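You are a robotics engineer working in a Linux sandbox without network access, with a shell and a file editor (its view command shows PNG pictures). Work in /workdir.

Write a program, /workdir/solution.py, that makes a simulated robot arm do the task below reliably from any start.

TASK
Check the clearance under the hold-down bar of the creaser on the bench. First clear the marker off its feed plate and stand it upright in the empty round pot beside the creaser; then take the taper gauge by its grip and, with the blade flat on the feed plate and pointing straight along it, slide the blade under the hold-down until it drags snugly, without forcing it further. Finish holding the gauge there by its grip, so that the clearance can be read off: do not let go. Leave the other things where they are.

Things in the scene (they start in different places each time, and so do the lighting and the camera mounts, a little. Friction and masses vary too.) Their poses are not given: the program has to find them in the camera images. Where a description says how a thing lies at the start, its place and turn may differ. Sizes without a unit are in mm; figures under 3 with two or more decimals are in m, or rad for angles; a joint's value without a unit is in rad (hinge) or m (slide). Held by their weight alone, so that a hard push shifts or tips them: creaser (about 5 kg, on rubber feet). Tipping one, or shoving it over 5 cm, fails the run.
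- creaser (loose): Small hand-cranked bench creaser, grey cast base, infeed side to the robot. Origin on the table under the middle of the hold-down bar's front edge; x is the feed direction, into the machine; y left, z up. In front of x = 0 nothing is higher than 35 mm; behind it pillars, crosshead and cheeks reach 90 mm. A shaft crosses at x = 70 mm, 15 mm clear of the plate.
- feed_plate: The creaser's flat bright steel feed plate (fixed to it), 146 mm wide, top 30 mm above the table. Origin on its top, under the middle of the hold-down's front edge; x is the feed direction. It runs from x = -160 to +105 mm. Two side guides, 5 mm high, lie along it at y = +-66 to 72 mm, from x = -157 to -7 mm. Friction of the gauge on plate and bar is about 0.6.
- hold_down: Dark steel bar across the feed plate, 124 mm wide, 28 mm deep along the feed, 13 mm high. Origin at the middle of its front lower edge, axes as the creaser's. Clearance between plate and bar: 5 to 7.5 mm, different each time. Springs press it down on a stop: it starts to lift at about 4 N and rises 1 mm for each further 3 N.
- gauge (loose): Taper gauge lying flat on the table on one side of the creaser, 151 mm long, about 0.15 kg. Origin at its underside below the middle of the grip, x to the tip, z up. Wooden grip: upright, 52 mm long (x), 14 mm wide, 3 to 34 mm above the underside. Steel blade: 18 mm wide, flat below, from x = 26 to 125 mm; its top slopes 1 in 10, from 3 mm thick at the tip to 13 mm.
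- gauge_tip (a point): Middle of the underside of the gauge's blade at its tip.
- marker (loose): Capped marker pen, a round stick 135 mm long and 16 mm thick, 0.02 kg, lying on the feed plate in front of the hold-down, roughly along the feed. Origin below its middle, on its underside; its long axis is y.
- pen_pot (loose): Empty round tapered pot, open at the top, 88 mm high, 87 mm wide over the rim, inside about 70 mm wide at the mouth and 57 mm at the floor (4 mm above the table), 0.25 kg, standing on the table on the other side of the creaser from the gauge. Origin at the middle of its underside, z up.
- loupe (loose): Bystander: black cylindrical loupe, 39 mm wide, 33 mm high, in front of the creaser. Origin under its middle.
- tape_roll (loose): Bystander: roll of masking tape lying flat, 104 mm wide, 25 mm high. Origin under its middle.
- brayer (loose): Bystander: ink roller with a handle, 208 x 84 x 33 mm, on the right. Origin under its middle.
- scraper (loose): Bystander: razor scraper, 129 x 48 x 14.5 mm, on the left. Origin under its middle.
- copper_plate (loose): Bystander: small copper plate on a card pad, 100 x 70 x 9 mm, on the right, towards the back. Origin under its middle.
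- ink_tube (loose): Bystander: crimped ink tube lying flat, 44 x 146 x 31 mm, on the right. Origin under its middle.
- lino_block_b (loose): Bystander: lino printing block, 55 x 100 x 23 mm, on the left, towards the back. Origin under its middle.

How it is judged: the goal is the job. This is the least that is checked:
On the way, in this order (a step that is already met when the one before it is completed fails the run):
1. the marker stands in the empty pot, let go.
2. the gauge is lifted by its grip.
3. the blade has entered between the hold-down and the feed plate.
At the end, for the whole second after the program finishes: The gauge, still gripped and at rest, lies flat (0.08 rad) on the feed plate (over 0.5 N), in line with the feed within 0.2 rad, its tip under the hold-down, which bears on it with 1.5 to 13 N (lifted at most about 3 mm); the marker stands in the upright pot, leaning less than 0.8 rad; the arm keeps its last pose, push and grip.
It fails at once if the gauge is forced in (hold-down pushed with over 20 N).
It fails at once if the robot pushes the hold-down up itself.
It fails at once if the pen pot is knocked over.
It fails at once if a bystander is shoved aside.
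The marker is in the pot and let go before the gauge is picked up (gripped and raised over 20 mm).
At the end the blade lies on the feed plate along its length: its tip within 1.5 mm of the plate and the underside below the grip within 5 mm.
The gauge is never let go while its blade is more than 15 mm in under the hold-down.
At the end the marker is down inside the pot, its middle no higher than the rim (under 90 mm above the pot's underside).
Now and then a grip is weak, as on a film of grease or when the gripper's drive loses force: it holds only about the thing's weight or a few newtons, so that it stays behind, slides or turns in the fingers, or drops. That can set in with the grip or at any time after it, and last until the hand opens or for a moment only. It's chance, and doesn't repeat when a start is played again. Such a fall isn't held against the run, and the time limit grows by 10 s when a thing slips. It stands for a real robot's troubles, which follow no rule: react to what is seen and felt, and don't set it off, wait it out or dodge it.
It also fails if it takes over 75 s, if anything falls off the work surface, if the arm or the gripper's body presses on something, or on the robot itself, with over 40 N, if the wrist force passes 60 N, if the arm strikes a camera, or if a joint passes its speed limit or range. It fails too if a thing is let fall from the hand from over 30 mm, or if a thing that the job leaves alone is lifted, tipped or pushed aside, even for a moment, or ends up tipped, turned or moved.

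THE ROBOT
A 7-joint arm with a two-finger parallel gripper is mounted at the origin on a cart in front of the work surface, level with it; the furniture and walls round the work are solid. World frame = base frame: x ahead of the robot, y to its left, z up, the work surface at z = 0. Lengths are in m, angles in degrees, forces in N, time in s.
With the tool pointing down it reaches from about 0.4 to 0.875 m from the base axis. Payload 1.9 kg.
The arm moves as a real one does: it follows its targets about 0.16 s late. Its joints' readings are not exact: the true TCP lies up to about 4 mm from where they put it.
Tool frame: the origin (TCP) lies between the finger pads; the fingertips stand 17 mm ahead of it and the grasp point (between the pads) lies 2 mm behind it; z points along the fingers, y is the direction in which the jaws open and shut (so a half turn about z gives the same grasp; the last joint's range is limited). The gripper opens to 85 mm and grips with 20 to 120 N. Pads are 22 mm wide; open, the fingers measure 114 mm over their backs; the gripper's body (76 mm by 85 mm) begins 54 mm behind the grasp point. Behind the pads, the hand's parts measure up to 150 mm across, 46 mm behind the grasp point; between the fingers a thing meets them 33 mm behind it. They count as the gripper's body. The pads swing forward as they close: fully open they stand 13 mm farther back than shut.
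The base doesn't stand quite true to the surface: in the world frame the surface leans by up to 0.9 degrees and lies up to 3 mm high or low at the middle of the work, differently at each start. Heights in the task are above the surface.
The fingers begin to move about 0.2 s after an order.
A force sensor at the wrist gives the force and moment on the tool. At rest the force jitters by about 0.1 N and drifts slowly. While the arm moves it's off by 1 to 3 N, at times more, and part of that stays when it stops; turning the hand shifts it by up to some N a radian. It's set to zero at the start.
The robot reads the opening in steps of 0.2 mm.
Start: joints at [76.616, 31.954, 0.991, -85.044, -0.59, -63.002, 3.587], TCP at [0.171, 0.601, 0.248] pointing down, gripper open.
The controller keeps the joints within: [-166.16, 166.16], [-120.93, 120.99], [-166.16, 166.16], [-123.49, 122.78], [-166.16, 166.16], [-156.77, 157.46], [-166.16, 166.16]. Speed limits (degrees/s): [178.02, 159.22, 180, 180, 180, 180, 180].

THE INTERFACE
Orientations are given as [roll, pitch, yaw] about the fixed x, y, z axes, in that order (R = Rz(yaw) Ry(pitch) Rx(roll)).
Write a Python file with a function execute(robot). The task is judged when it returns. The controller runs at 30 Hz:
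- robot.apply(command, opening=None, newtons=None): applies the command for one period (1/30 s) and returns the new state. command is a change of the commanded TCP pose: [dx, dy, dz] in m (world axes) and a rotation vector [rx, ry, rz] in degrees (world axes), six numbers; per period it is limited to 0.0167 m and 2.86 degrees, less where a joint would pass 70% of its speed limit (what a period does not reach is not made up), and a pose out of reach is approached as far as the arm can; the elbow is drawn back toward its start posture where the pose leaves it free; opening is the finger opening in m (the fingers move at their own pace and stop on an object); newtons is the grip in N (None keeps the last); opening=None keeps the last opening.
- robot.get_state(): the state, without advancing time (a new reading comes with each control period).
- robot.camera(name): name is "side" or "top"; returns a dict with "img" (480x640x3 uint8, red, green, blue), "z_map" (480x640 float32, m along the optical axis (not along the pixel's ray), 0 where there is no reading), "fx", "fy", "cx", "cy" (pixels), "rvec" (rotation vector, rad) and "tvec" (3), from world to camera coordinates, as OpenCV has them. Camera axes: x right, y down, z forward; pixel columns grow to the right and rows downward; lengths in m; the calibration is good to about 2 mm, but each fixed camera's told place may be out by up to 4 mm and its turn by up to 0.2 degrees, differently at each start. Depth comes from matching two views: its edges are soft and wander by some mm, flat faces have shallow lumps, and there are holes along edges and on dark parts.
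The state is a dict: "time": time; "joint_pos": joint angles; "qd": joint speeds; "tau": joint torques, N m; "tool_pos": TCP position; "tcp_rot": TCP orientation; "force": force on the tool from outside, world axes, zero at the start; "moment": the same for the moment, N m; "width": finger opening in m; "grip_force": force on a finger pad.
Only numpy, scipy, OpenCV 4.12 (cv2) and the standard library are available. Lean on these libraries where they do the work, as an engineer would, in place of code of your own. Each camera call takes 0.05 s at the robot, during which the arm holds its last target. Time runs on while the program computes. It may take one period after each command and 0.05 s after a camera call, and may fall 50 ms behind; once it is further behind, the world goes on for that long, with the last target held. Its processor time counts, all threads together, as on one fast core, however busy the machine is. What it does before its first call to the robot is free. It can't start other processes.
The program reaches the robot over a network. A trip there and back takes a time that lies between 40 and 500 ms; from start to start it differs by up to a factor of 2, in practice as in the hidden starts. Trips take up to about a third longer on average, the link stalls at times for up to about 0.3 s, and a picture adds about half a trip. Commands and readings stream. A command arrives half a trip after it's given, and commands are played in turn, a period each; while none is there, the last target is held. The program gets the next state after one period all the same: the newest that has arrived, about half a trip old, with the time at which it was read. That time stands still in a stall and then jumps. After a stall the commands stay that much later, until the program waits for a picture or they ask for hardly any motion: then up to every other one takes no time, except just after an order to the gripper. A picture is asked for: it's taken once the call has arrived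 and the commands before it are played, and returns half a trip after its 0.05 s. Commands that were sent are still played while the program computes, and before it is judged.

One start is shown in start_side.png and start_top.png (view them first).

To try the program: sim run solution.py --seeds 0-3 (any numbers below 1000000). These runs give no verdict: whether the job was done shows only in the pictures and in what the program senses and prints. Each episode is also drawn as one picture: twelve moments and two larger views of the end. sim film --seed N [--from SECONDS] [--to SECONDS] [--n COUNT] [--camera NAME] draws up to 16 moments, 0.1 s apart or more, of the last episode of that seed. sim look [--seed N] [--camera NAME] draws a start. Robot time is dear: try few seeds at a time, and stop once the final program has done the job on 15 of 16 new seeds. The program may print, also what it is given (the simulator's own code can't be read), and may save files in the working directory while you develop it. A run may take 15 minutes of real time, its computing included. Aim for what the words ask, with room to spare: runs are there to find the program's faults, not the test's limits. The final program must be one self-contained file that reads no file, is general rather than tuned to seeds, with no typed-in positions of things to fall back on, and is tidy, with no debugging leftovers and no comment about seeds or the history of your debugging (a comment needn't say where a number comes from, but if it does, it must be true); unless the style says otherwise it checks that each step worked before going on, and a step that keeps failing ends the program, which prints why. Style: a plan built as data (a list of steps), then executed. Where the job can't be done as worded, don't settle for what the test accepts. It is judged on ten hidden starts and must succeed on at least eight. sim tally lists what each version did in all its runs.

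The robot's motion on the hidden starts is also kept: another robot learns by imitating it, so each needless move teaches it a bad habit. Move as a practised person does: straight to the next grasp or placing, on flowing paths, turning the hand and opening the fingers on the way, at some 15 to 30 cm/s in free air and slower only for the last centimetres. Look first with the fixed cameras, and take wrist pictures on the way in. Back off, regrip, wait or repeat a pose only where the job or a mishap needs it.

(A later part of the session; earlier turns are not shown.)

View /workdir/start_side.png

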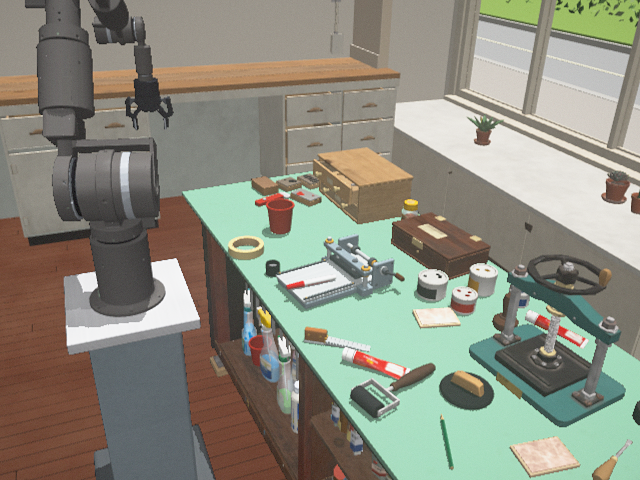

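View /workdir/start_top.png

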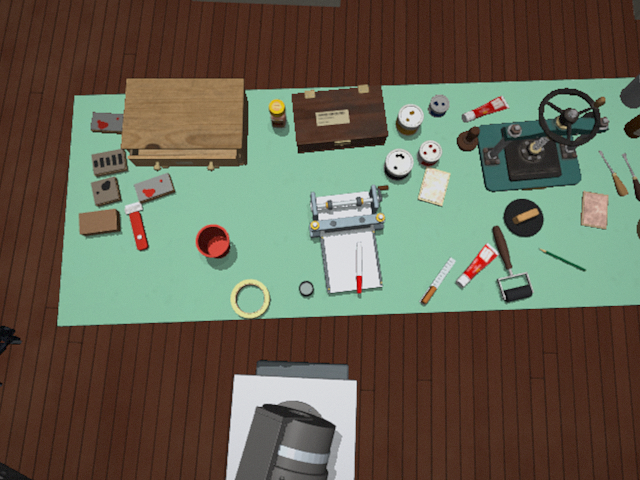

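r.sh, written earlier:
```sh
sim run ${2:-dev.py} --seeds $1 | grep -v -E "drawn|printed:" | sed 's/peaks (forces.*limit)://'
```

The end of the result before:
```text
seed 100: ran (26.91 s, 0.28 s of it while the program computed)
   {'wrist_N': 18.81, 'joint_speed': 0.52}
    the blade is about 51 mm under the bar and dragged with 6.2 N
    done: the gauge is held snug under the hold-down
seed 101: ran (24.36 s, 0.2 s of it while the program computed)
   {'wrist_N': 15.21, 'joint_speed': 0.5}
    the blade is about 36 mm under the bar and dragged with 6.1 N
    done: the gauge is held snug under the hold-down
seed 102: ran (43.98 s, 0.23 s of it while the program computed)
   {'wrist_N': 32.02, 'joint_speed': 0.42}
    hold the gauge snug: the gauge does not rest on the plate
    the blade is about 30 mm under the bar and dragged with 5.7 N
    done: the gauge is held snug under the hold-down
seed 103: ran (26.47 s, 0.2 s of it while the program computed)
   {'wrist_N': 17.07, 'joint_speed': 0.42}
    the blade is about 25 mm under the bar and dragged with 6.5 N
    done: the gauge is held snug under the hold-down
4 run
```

```bash
cd /workdir && ls -t pics | head -6; sim tally | tail -12; cat plot.py; cat p_dev.py
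```

```text
film_49_103.png
film_49_102.png
film_49_101.png
film_49_100.png
p.png
film_45_21.png
version 5, dev.py: 4 runs, on seeds 0-3; peak wrist force 60 N, highest fall 0 mm, largest shift of a thing to be left alone 0 mm
version 6, dev.py: 4 runs, on seeds 1-2,4-5; peak wrist force 36 N, highest fall 1 mm, largest shift of a thing to be left alone 0 mm
version 7, dev.py: 4 runs, on seeds 2,6-8; peak wrist force 33 N, highest fall 0 mm, largest shift of a thing to be left alone 0 mm
version 8, dev.py: 4 runs, on seeds 6,8-10; peak wrist force 35 N, highest fall 0 mm, largest shift of a thing to be left alone 0 mm
version 9, dev.py: 2 runs, on seeds 11-12; peak wrist force 52 N, highest fall 101 mm, largest shift of a thing to be left alone 1 mm
version 10, dev.py: 2 runs, on seeds 13-14; peak wrist force 54 N, highest fall 106 mm, largest shift of a thing to be left alone 0 mm
version 11, dev.py: 1 runs, on seeds 13; peak wrist force 21 N, highest fall 0 mm, largest shift of a thing to be left alone 0 mm
version 12, dev.py: 3 runs, on seeds 11,15-16; peak wrist force 20 N, highest fall 0 mm, largest shift of a thing to be left alone 0 mm
version 13, dev.py: 3 runs, on seeds 17-19; peak wrist force 29 N, highest fall 0 mm, largest shift of a thing to be left alone 0 mm
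version 14, dev.py: 3 runs, on seeds 18-20; peak wrist force 59 N, highest fall 60 mm, largest shift of a thing to be left alone 0 mm
version 15, dev.py: 4 runs, on seeds 18-21; peak wrist force 31 N, highest fall 0 mm, largest shift of a thing to be left alone 0 mm
version 16, solution.py as it stands: 4 runs, on seeds 100-103; peak wrist force 32 N, highest fall 0 mm, largest shift of a thing to be left alone 0 mm
import pickle,sys,numpy as np,cv2
from scipy.spatial.transform import Rotation as Ro
L,I=pickle.load(open('logs/r%s.pkl'%sys.argv[1],'rb'))
T=np.array([s['time'] for _,_,s in L]);a,b=(map(float,sys.argv[2:4]) if len(sys.argv)>2 else (0,T[-1]));k=(T>=a)&(T<=b)
G=lambda n:np.array([s[n] for _,_,s in L])
C=np.array([c for c,_,_ in L])+L[0][2]['tool_pos'];P=G('tool_pos')
pan=[('F',G('force')),('M',G('moment')),('z,zc mm',np.c_[P[:,2],C[:,2]]*1e3),('x,xc',np.c_[P[:,0],C[:,0]]*1e3),('w,gripF',np.c_[G('width')*1e3,G('grip_force')]),('q4 q6 q7',G('joint_pos')[:,[3,5,6]])]
W,H=1500,230;im=np.full((H*len(pan),W,3),255,'u1')
X=lambda t:60+(t-a)/(b-a)*(W-70)
for i,(n,Y) in enumerate(pan):
    Y=Y[k];lo,hi=Y.min(),Y.max()+1e-6;yy=lambda y:i*H+H-15-(y-lo)/(hi-lo)*(H-30)
    for v in np.linspace(lo,hi,6): cv2.line(im,(60,int(yy(v))),(W,int(yy(v))),(225,)*3);cv2.putText(im,'%.2f'%v,(0,int(yy(v))+4),0,.4,(0,0,0))
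    for t in np.arange(np.ceil(a),b,1): cv2.line(im,(int(X(t)),i*H),(int(X(t)),i*H+H),(225,)*3);cv2.putText(im,'%d'%t,(int(X(t)),i*H+H-2),0,.4,(0,0,0))
    for j in range(Y.shape[1]): cv2.polylines(im,[np.c_[X(T[k]),yy(Y[:,j])].astype('i4')],False,[(0,0,255),(0,160,0),(255,0,0)][j],1,cv2.LINE_AA)
    cv2.putText(im,n,(70,i*H+14),0,.5,(0,0,0))
cv2.imwrite('pics/p.png',im)

_execute=execute
def SPOOF(s,st): return st
def FAULT(s,o,n,job): return o,n
def execute(robot):
    import pickle,os,time
    J=[];ev=[]
    class P:
        def __init__(s): s.L=[];s.I=[];s.c=np.zeros(3);s.step=''
        def get_state(s): return SPOOF(s,robot.get_state())
        def apply(s,c,o=None,n=None):
            o,n=FAULT(s,o,n,J[-1])
            st=robot.apply(c,o,n);st=SPOOF(s,st);s.c=s.c+c[:3];s.L.append((s.c,o,st));return st
        def camera(s,n):
            im=robot.camera(n);s.I.append((n,im,robot.get_state()));return im
    p=P()
    def W(st):
        def f(job):
            J.append(job);p.step=st.name;p.k0=len(p.L);ev.append('%s %.1f'%(st.action.__name__,robot.get_state()['time']));st.action(job)
            if st.action is survey: print(*[np.round(x,3) for x in(job.creaser,job.pot,job.marker,job.gauge)]);p.pl=job.arm.plane[2]
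            if st.action is grasp_marker: print('rise %.1f w %.1f'%((job.arm.plane[2]-p.pl)*1e3,job.arm.state['width']*1e3))
            if st.action is land_gauge: print('trim %.1f'%(job.trim*1e3))
        return st._replace(action=f)
    PLAN[:]=[W(s) for s in PLAN]
    try:
        _execute(p);ev.append('end %.1f'%robot.get_state()['time'])
        job=J[-1];job.arm.wait(1.1)
        if job.hanging is not None:
            w=job.arm.wrench(5)-job.hanging;print('after: drag %.1f up %.1f heel %.1f'%(bar_drag(w),w[0,2],heel_force(w)))
    finally:
        k='%d'%(time.time()*1000%1e7);print('log',k,'|',', '.join(ev))
        pickle.dump((p.L,p.I),open('/workdir/logs/r%s.pkl'%k,'wb'))
```

```bash
cd /workdir && sim film --seed 102 --from 17 --to 30 --n 12 --camera side; sh r.sh 102
```

View /workdir/pics/film_49_102.png

```text
picture: /workdir/pics/part_0_102.png
seed 102: ran (27.0 s, 0.12 s of it while the program computed)
   {'wrist_N': 14.35, 'joint_speed': 0.42}
    [ 0.564 -0.106  0.    -0.094] [ 0.458 -0.284  0.    -0.943] [ 0.47  -0.099  0.03  -0.056] [ 0.53   0.329  0.    -0.3  ]
    rise -2.8 w 12.3
    trim 2.2
    the blade is about 29 mm under the bar and dragged with 6.0 N
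    done: the gauge is held snug under the hold-down
    after: drag 4.2 up 1.8 heel -1.2
    log 3427043 | survey 0.0, grasp_marker 0.4, carry_marker 7.4, aim_marker 10.7, stand_marker 10.9, reach_gauge 12.4, confirm_marker 16.1, lift_gauge 16.2, carry_gauge 17.5, land_gauge 20.3, slide_gauge 20.9, hold_snug 23.6, end 24.5
1 run
```

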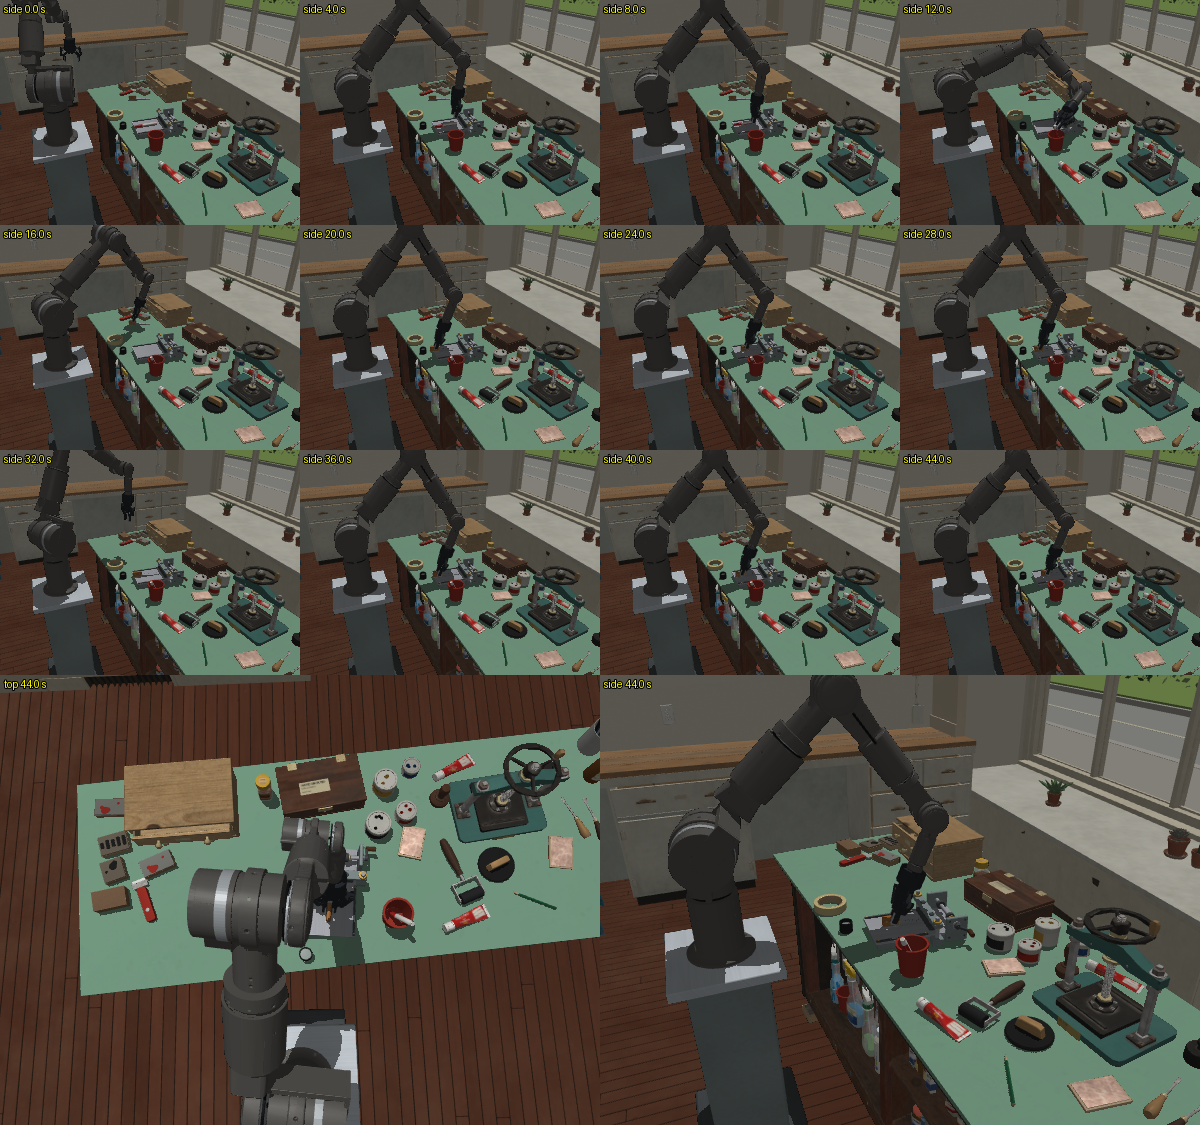

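```bash
cd /workdir && python3 plot.py 3427043 17 26; cat tab.py; python3 tab.py 3427043 19.3 25.8 3
```

View /workdir/pics/p.png

```text
import pickle,sys,numpy as np
np.set_printoptions(suppress=True,linewidth=200)
L,I=pickle.load(open('logs/r%s.pkl'%sys.argv[1],'rb'));a,b=map(float,sys.argv[2:4]);n=int(sys.argv[4]) if len(sys.argv)>4 else 1
for c,o,s in L[::n]:
    if a<=s['time']<=b: print('%.2f'%s['time'],np.round((c+L[0][2]['tool_pos'])*1e3,1),np.round(s['tool_pos']*1e3,2),np.round(s['force'],1),np.round(s['moment'],3),round(s['width']*1e3,1),round(s['grip_force'],1))
19.32 [410.6 -79.4  79. ] [420.6  -26.77  84.75] [-0.3 -1.  -3.4] [-0.065 -0.318  0.012] 13.3 32.5
19.43 [408.9 -90.   74.7] [417.45 -51.49  84.96] [-0.1 -0.8 -0.8] [-0.101 -0.304  0.029] 13.3 32.5
19.52 [408.8 -91.6  68.6] [415.34 -70.79  84.01] [ 0.5  0.4 -0.1] [-0.102 -0.296  0.015] 13.3 32.5
19.62 [409.4 -91.6  64.5] [412.89 -83.25  79.  ] [ 1.2  0.  -1. ] [-0.109 -0.284  0.019] 13.3 32.5
19.73 [409.4 -91.6  64.5] [410.8  -87.89  71.91] [ 0.2  0.3 -1.8] [-0.071 -0.307  0.003] 13.3 32.5
19.82 [409.8 -91.6  63. ] [409.6  -89.31  66.96] [ 0.7 -0.2 -2. ] [-0.041 -0.323  0.005] 13.3 32.5
19.93 [410.6 -91.7  61.2] [408.97 -90.83  65.34] [ 0.3  0.2 -1.5] [-0.042 -0.325  0.005] 13.3 32.5
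20.02 [411.8 -91.8  59.6] [408.59 -92.33  64.22] [ 0.4 -0.3 -1.5] [-0.027 -0.311 -0.003] 13.3 32.5
20.12 [413.4 -92.   58.5] [407.72 -93.47  62.4 ] [ 0.1 -0.6 -1. ] [-0.063 -0.319  0.007] 13.3 32.5
20.23 [414.6 -92.1  58.1] [406.8  -93.55  60.41] [-0.3  0.1 -1.7] [-0.029 -0.26   0.002] 13.3 32.5
20.32 [415.8 -92.2  57.9] [409.88 -93.63  59.29] [ 0.5  0.1 -1.5] [-0.035 -0.332 -0.007] 13.3 32.5
20.43 [417.5 -92.4  57.5] [413.   -93.03  58.76] [-0.3 -0.1 -1. ] [-0.026 -0.307 -0.003] 13.3 32.5
20.52 [419.2 -92.5  57.2] [415.73 -92.69  58.43] [-0.1 -0.2 -1.7] [-0.035 -0.307 -0.006] 13.3 32.5
20.62 [420.9 -92.7  56.8] [418.17 -92.58  58.07] [-0.3  0.1 -1. ] [-0.032 -0.303 -0.006] 13.3 32.5
20.73 [422.6 -92.9  56.5] [419.44 -92.53  57.95] [-0.7  0.4 -0.2] [-0.02  -0.236  0.012] 13.3 32.7
20.82 [424.3 -93.   56.4] [420.79 -92.62  57.78] [-2.2 -0.   2.6] [-0.02   0.041  0.002] 13.3 32.9
20.93 [426.  -93.2  56.4] [421.88 -92.76  57.73] [-4.2  0.3  6.8] [0.096 0.605 0.012] 13.3 33.4
21.02 [427.7 -93.3  56.5] [423.2  -92.93  57.7 ] [-4.9  0.4  8. ] [ 0.105  0.807 -0.001] 13.3 33.6
21.12 [429.3 -93.5  56.6] [424.89 -93.11  57.7 ] [-4.3  0.9  8.4] [ 0.09   0.754 -0.009] 13.3 33.6
21.23 [431.  -93.7  56.6] [426.82 -93.28  57.7 ] [-3.9  0.   6.5] [0.073 0.583 0.005] 13.3 33.5
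21.32 [432.7 -93.8  56.6] [428.72 -93.42  57.7 ] [-3.6  0.3  5.2] [0.057 0.448 0.002] 13.3 33.4
21.43 [434.4 -94.   56.6] [430.52 -93.56  57.7 ] [-3.5  0.7  4.8] [ 0.048  0.402 -0.002] 13.3 33.3
21.52 [436.1 -94.1  56.6] [432.26 -93.69  57.69] [-3.3  0.4  5. ] [0.04  0.424 0.009] 13.3 33.3
21.62 [437.8 -94.3  56.7] [433.99 -93.83  57.69] [-2.8  0.3  5.3] [0.032 0.41  0.011] 13.3 33.2
21.73 [439.5 -94.5  56.7] [435.78 -93.97  57.68] [-2.9  0.6  4.2] [0.027 0.388 0.   ] 13.3 33.2
21.82 [441.2 -94.6  56.7] [437.66 -94.09  57.68] [-2.9  0.8  4.3] [ 0.013  0.341 -0.002] 13.3 33.1
21.93 [442.9 -94.8  56.8] [439.45 -94.2   57.68] [-2.7  0.4  4.2] [0.015 0.329 0.016] 13.3 33.1
22.02 [444.6 -94.9  56.8] [441.2  -94.33  57.67] [-2.7  0.5  3.5] [0.014 0.297 0.007] 13.3 33.1
22.12 [446.3 -95.1  56.8] [442.97 -94.48  57.67] [-2.3  0.6  3.3] [0.013 0.202 0.012] 13.3 33.0
22.23 [448.  -95.3  56.8] [444.75 -94.63  57.66] [-1.9  0.4  2.3] [-0.001  0.106  0.002] 13.3 32.9
22.32 [449.7 -95.4  56.8] [446.5  -94.77  57.66] [-1.4  0.2  2. ] [-0.004  0.023  0.005] 13.3 32.9
22.43 [451.3 -95.6  56.8] [448.19 -94.93  57.66] [-1.6  0.1  0.9] [-0.013 -0.067  0.005] 13.3 32.8
22.52 [453.  -95.7  56.8] [449.79 -95.08  57.66] [-1.1  0.   1.1] [-0.018 -0.12   0.009] 13.3 32.8
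22.62 [454.7 -95.9  56.8] [451.37 -95.23  57.66] [-0.7  0.4  0.4] [-0.019 -0.2    0.001] 13.3 32.7
22.73 [456.4 -96.1  56.8] [452.99 -95.39  57.68] [-0.3  0.3 -0.3] [-0.028 -0.229 -0.   ] 13.3 32.7
22.82 [458.1 -96.2  56.8] [454.6  -95.55  57.69] [-1.   0.2 -0. ] [-0.032 -0.237  0.003] 13.3 32.7
22.93 [459.8 -96.4  56.8] [456.23 -95.72  57.69] [-0.5  0.2 -0.4] [-0.026 -0.235 -0.004] 13.3 32.7
23.02 [461.5 -96.5  56.8] [457.89 -95.89  57.69] [-0.9  0.3  0.3] [-0.022 -0.242 -0.002] 13.3 32.7
23.12 [463.2 -96.7  56.8] [459.56 -96.07  57.7 ] [-0.7  0.3 -0.1] [-0.036 -0.245 -0.002] 13.3 32.7
23.23 [464.9 -96.9  56.8] [461.23 -96.27  57.7 ] [-0.8  0.3 -0. ] [-0.024 -0.245 -0.009] 13.3 32.7
23.32 [466.6 -97.   56.8] [462.9  -96.48  57.71] [-0.4  0.4 -0.2] [-0.015 -0.237  0.004] 13.3 32.7
23.43 [468.3 -97.2  56.8] [464.56 -96.71  57.72] [-0.4 -0.  -0.2] [-0.023 -0.257  0.007] 13.3 32.7
23.52 [470.  -97.3  56.8] [465.9  -96.9   57.78] [-2.4  0.3  0.3] [0.024 0.08  0.006] 13.3 32.6
23.62 [471.7 -97.5  56.7] [466.76 -97.03  57.84] [-6.2  0.7  0.7] [0.082 0.61  0.013] 13.3 32.6
23.73 [473.3 -97.7  56.7] [468.09 -97.22  57.83] [-6.7  0.8  1. ] [0.078 0.691 0.011] 13.3 32.6
23.82 [474.5 -97.8  56.7] [469.61 -97.43  57.85] [-7.1  0.8  1. ] [0.104 0.777 0.008] 13.3 32.6
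23.93 [474.5 -97.8  56.7] [471.09 -97.64  57.84] [-7.5  0.8  1.4] [0.097 0.843 0.015] 13.3 32.6
24.02 [471.7 -97.9  56.8] [472.06 -97.77  57.75] [-7.8  0.8  1.8] [0.118 0.917 0.005] 13.3 32.6
24.12 [471.7 -97.9  56.8] [472.31 -97.8   57.72] [-7.7  1.   1.9] [0.107 0.878 0.016] 13.3 32.6
24.23 [471.7 -97.9  56.8] [472.32 -97.8   57.73] [-7.8  1.   2.1] [0.106 0.885 0.008] 13.3 32.6
24.32 [471.7 -97.9  56.8] [472.32 -97.8   57.73] [-7.8  1.   2.1] [0.114 0.879 0.01 ] 13.3 32.6
24.43 [471.7 -97.9  56.8] [472.31 -97.8   57.73] [-7.8  1.   2. ] [0.109 0.893 0.01 ] 13.3 32.6
24.52 [471.7 -97.9  56.8] [472.31 -97.8   57.73] [-7.8  1.   2. ] [0.114 0.89  0.013] 13.3 32.6
24.62 [471.7 -97.9  56.8] [472.31 -97.8   57.73] [-7.8  1.1  2.1] [0.104 0.889 0.018] 13.3 32.6
24.73 [471.7 -97.9  56.8] [472.31 -97.8   57.73] [-7.8  1.   2.1] [0.11  0.893 0.015] 13.3 32.6
24.82 [471.7 -97.9  56.8] [472.3  -97.86  57.78] [-6.2  1.2  1.6] [0.168 0.616 0.013] 13.3 32.6
24.93 [471.7 -97.9  56.8] [472.31 -97.85  57.83] [-4.9  0.7  0.9] [ 0.071  0.337 -0.008] 13.3 32.6
25.02 [471.7 -97.9  56.8] [472.31 -97.57  57.82] [-2.5 -0.4  0.1] [-0.168 -0.1    0.013] 13.3 32.7
25.12 [471.7 -97.9  56.8] [472.29 -97.63  57.85] [-0.7 -0.6 -0.4] [-0.204 -0.394 -0.001] 13.3 32.6
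25.23 [471.7 -97.9  56.8] [472.3  -97.64  57.83] [-2.4 -0.3 -0.1] [-0.152 -0.087  0.   ] 13.3 32.7
25.32 [471.7 -97.9  56.8] [472.31 -97.66  57.82] [-4.4  0.   0.2] [-0.086  0.24   0.005] 13.3 32.6
25.43 [471.7 -97.9  56.8] [472.32 -97.68  57.81] [-5.7  0.2  0.7] [-0.042  0.498  0.011] 13.3 32.6
25.52 [471.7 -97.9  56.8] [472.32 -97.68  57.82] [-5.4  0.3  0.6] [-0.049  0.465  0.004] 13.3 32.5
25.62 [471.7 -97.9  56.8] [472.32 -97.68  57.82] [-5.3  0.2  0.5] [-0.055  0.444  0.01 ] 13.3 32.5
```

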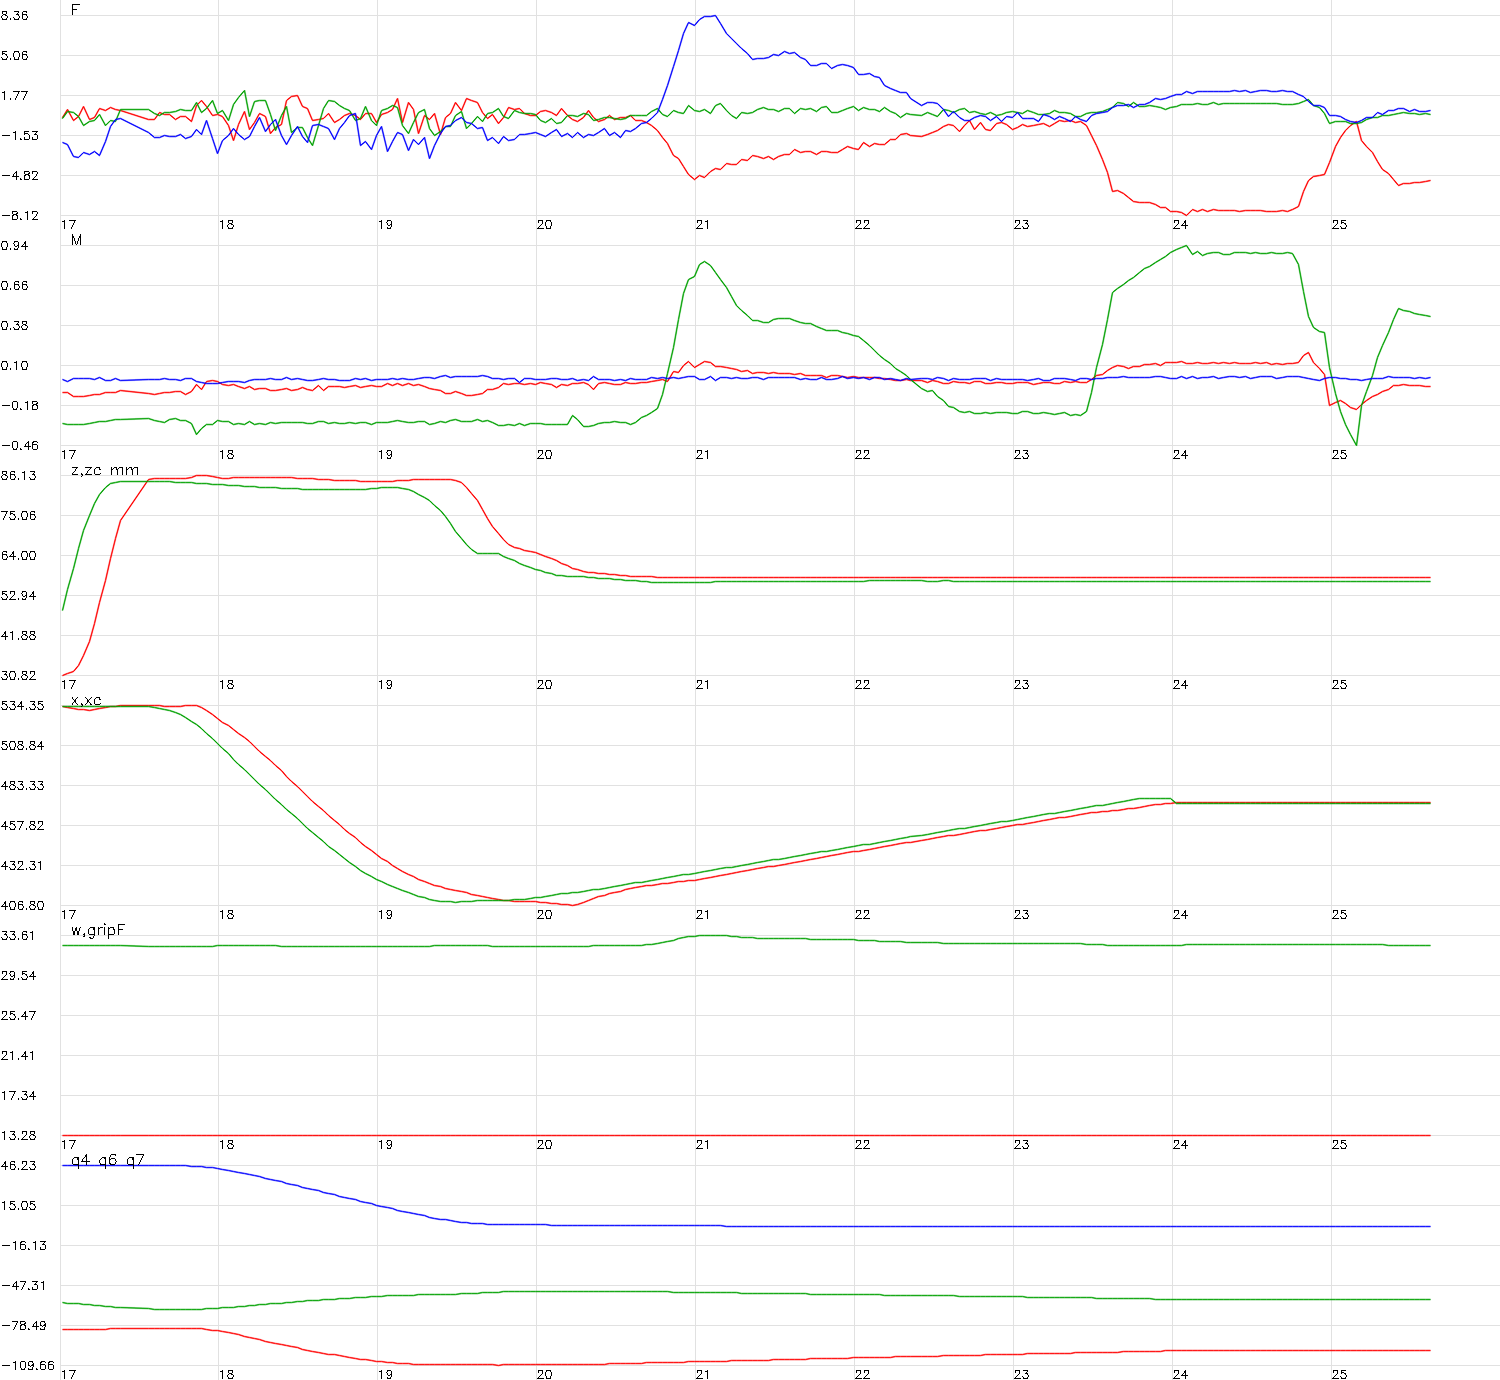

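```bash
cd /workdir && python3 - <<'E'
import pickle,glob,os,numpy as np
fs=sorted(glob.glob('logs/r*.pkl'),key=os.path.getmtime)[-22:]
for f in fs:
    L,I=pickle.load(open(f,'rb'))
    F=np.array([s['force'] for _,_,s in L]);P=np.array([s['tool_pos'] for _,_,s in L])
    print(f,len(L),'Fz last 2.5s',np.round(F[-75::8,2],1),'dz',np.round((P[-75::16,2]-P[-75,2])*1e3,2))
E
```

View /workdir/pics/part_0_102.png

```text
logs/r1617582.pkl 698 Fz last 2.5s [ 4.7  5.   6.1  7.4  7.3  7.8  8.1  9.1  9.9 11.6] dz [ 0.   -0.05 -0.11 -0.13 -0.14]
logs/r1619855.pkl 693 Fz last 2.5s [ 3.8  2.3  2.9  3.2  5.   9.8 10.5 10.9 14.1 16.2] dz [ 0.    0.   -0.08 -0.12 -0.18]
logs/r1623082.pkl 719 Fz last 2.5s [-1.7  0.9  2.2  3.3  2.3  1.5  1.5  2.5  2.9  2.7] dz [ 0.    0.04 -0.02 -0.   -0.08]
logs/r1785989.pkl 1274 Fz last 2.5s [ 1.7  2.7  3.2  4.8  3.6  4.   6.1  8.2 10.2 11.8] dz [ 0.    0.07  0.04 -0.03 -0.05]
logs/r1839764.pkl 1468 Fz last 2.5s [-0.6 -0.1 -0.3  0.3  5.9 48.6 52.7 46.3 46.4 46.3] dz [   0.    -95.22 -110.32 -110.49 -110.47]
logs/r1967630.pkl 1089 Fz last 2.5s [-1.2 -0.2  0.4  1.5  1.8  1.8  1.8  1.8  1.9  1.8] dz [0.   0.1  0.05 0.05 0.05]
logs/r2006895.pkl 1659 Fz last 2.5s [-0.  -0.4 -1.4 -0.3 16.6 33.4 43.5 48.8 46.8 44.8] dz [   0.    -91.26 -100.05 -100.22 -100.25]
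logs/r2173549.pkl 1131 Fz last 2.5s [2.3 3.  3.9 6.6 3.2 3.3 5.  6.6 7.  8.9] dz [ 0.   -0.07 -0.11 -0.13 -0.15]
logs/r2297282.pkl 991 Fz last 2.5s [5.3 3.  4.1 5.8 5.7 4.6 4.6 4.7 4.8 4.7] dz [0.   0.05 0.04 0.06 0.06]
logs/r2414821.pkl 960 Fz last 2.5s [ 5.3  6.6  6.3  7.7  7.9  6.7  8.5 10.2 11.2 12.2] dz [ 0.   -0.03 -0.05 -0.07 -0.09]
logs/r2421665.pkl 978 Fz last 2.5s [2.3 3.8 4.8 6.  4.2 4.9 5.2 7.  6.8 8.8] dz [ 0.   -0.02 -0.06 -0.07 -0.09]
logs/r2561803.pkl 965 Fz last 2.5s [1.3 1.2 3.5 4.2 5.  4.6 7.1 7.5 8.4 9.9] dz [ 0.    0.07 -0.03 -0.05 -0.06]
logs/r2562242.pkl 862 Fz last 2.5s [1.3 0.7 2.7 3.5 4.4 3.  3.  2.9 2.8 2.8] dz [0.   0.11 0.07 0.06 0.05]
logs/r2581383.pkl 1052 Fz last 2.5s [ 0.2  0.2  0.3 13.7 -3.7 -1.1 -1.5 -1.6 -1.6 -1.6] dz [ 0.   -5.76 -3.49 50.12 49.99]
logs/r2857101.pkl 1079 Fz last 2.5s [4.4 4.6 6.1 6.1 4.4 4.1 4.1 4.1 4.1 4. ] dz [0.   0.03 0.06 0.05 0.05]
logs/r2870975.pkl 1258 Fz last 2.5s [14.2 15.6 17.9 16.2 18.9 12.3 14.5 16.8 18.6 19.8] dz [ 0.   -0.02 -0.05 -0.02 -0.04]
logs/r2876747.pkl 1212 Fz last 2.5s [-4.6 -4.1  4.1  1.7  3.3  3.3  3.2  3.2  3.3  3.2] dz [ 0.   -0.76 -0.72 -0.72 -0.72]
logs/r3020795.pkl 652 Fz last 2.5s [3.2 2.9 2.9 5.8 3.1 3.2 1.9 1.7 1.2 0.8] dz [0.   0.09 0.08 0.12 0.17]
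logs/r3025333.pkl 701 Fz last 2.5s [ 0.2  0.4  0.7  1.4  2.9  6.8 12.4 17.4 20.7 25.5] dz [ 0.    0.13  0.05 -0.02 -0.09]
logs/r3041726.pkl 752 Fz last 2.5s [3.2 2.4 2.4 4.6 4.3 4.5 4.4 4.4 4.3 4.5] dz [0.   0.07 0.09 0.09 0.09]
logs/r3066120.pkl 1098 Fz last 2.5s [ 1.   0.5  2.2  2.4  5.3  5.3  7.3  8.7 10.6 10.9] dz [ 0.   -0.06 -0.25 -0.26 -0.28]
logs/r3427043.pkl 742 Fz last 2.5s [-0.4 -0.2  0.9  1.5  2.1  2.   2.1  0.1  0.3  0.4] dz [0.   0.13 0.03 0.03 0.12]
```

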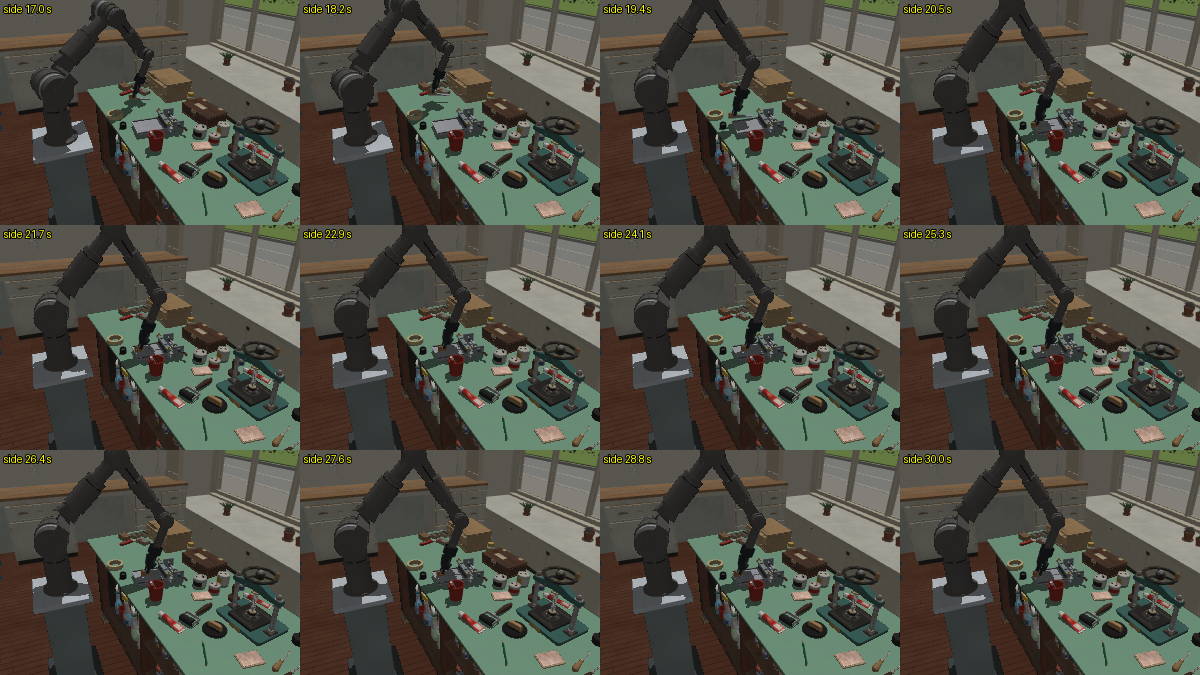

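```bash
cd /workdir && sh r.sh 104-107 solution.py; sim tally | tail -2
```

```text
seed 104: ran (26.52 s, 0.21 s of it while the program computed)
   {'wrist_N': 17.44, 'joint_speed': 0.45}
    the blade is about 34 mm under the bar and dragged with 5.9 N
    done: the gauge is held snug under the hold-down
seed 105: ran (26.74 s, 0.22 s of it while the program computed)
   {'wrist_N': 17.74, 'joint_speed': 0.41}
    the blade is about 43 mm under the bar and dragged with 6.8 N
    done: the gauge is held snug under the hold-down
seed 106: ran (35.8 s, 0.22 s of it while the program computed)
   {'wrist_N': 26.89, 'joint_speed': 0.51}
    carry the marker to the pot: the marker slipped out of the fingers
    the blade is about 28 mm under the bar and dragged with 7.0 N
    done: the gauge is held snug under the hold-down
seed 107: ran (25.85 s, 0.21 s of it while the program computed)
   {'wrist_N': 21.73, 'joint_speed': 0.49}
    the blade is about 49 mm under the bar and dragged with 6.0 N
    done: the gauge is held snug under the hold-down
4 run
version 16, solution.py as it stands: 8 runs, on seeds 100-107; peak wrist force 32 N, highest fall 1 mm, largest shift of a thing to be left alone 0 mm
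version 17, dev.py: 1 runs, on seeds 102; peak wrist force 14 N, highest fall 0 mm, largest shift of a thing to be left alone 0 mm
```

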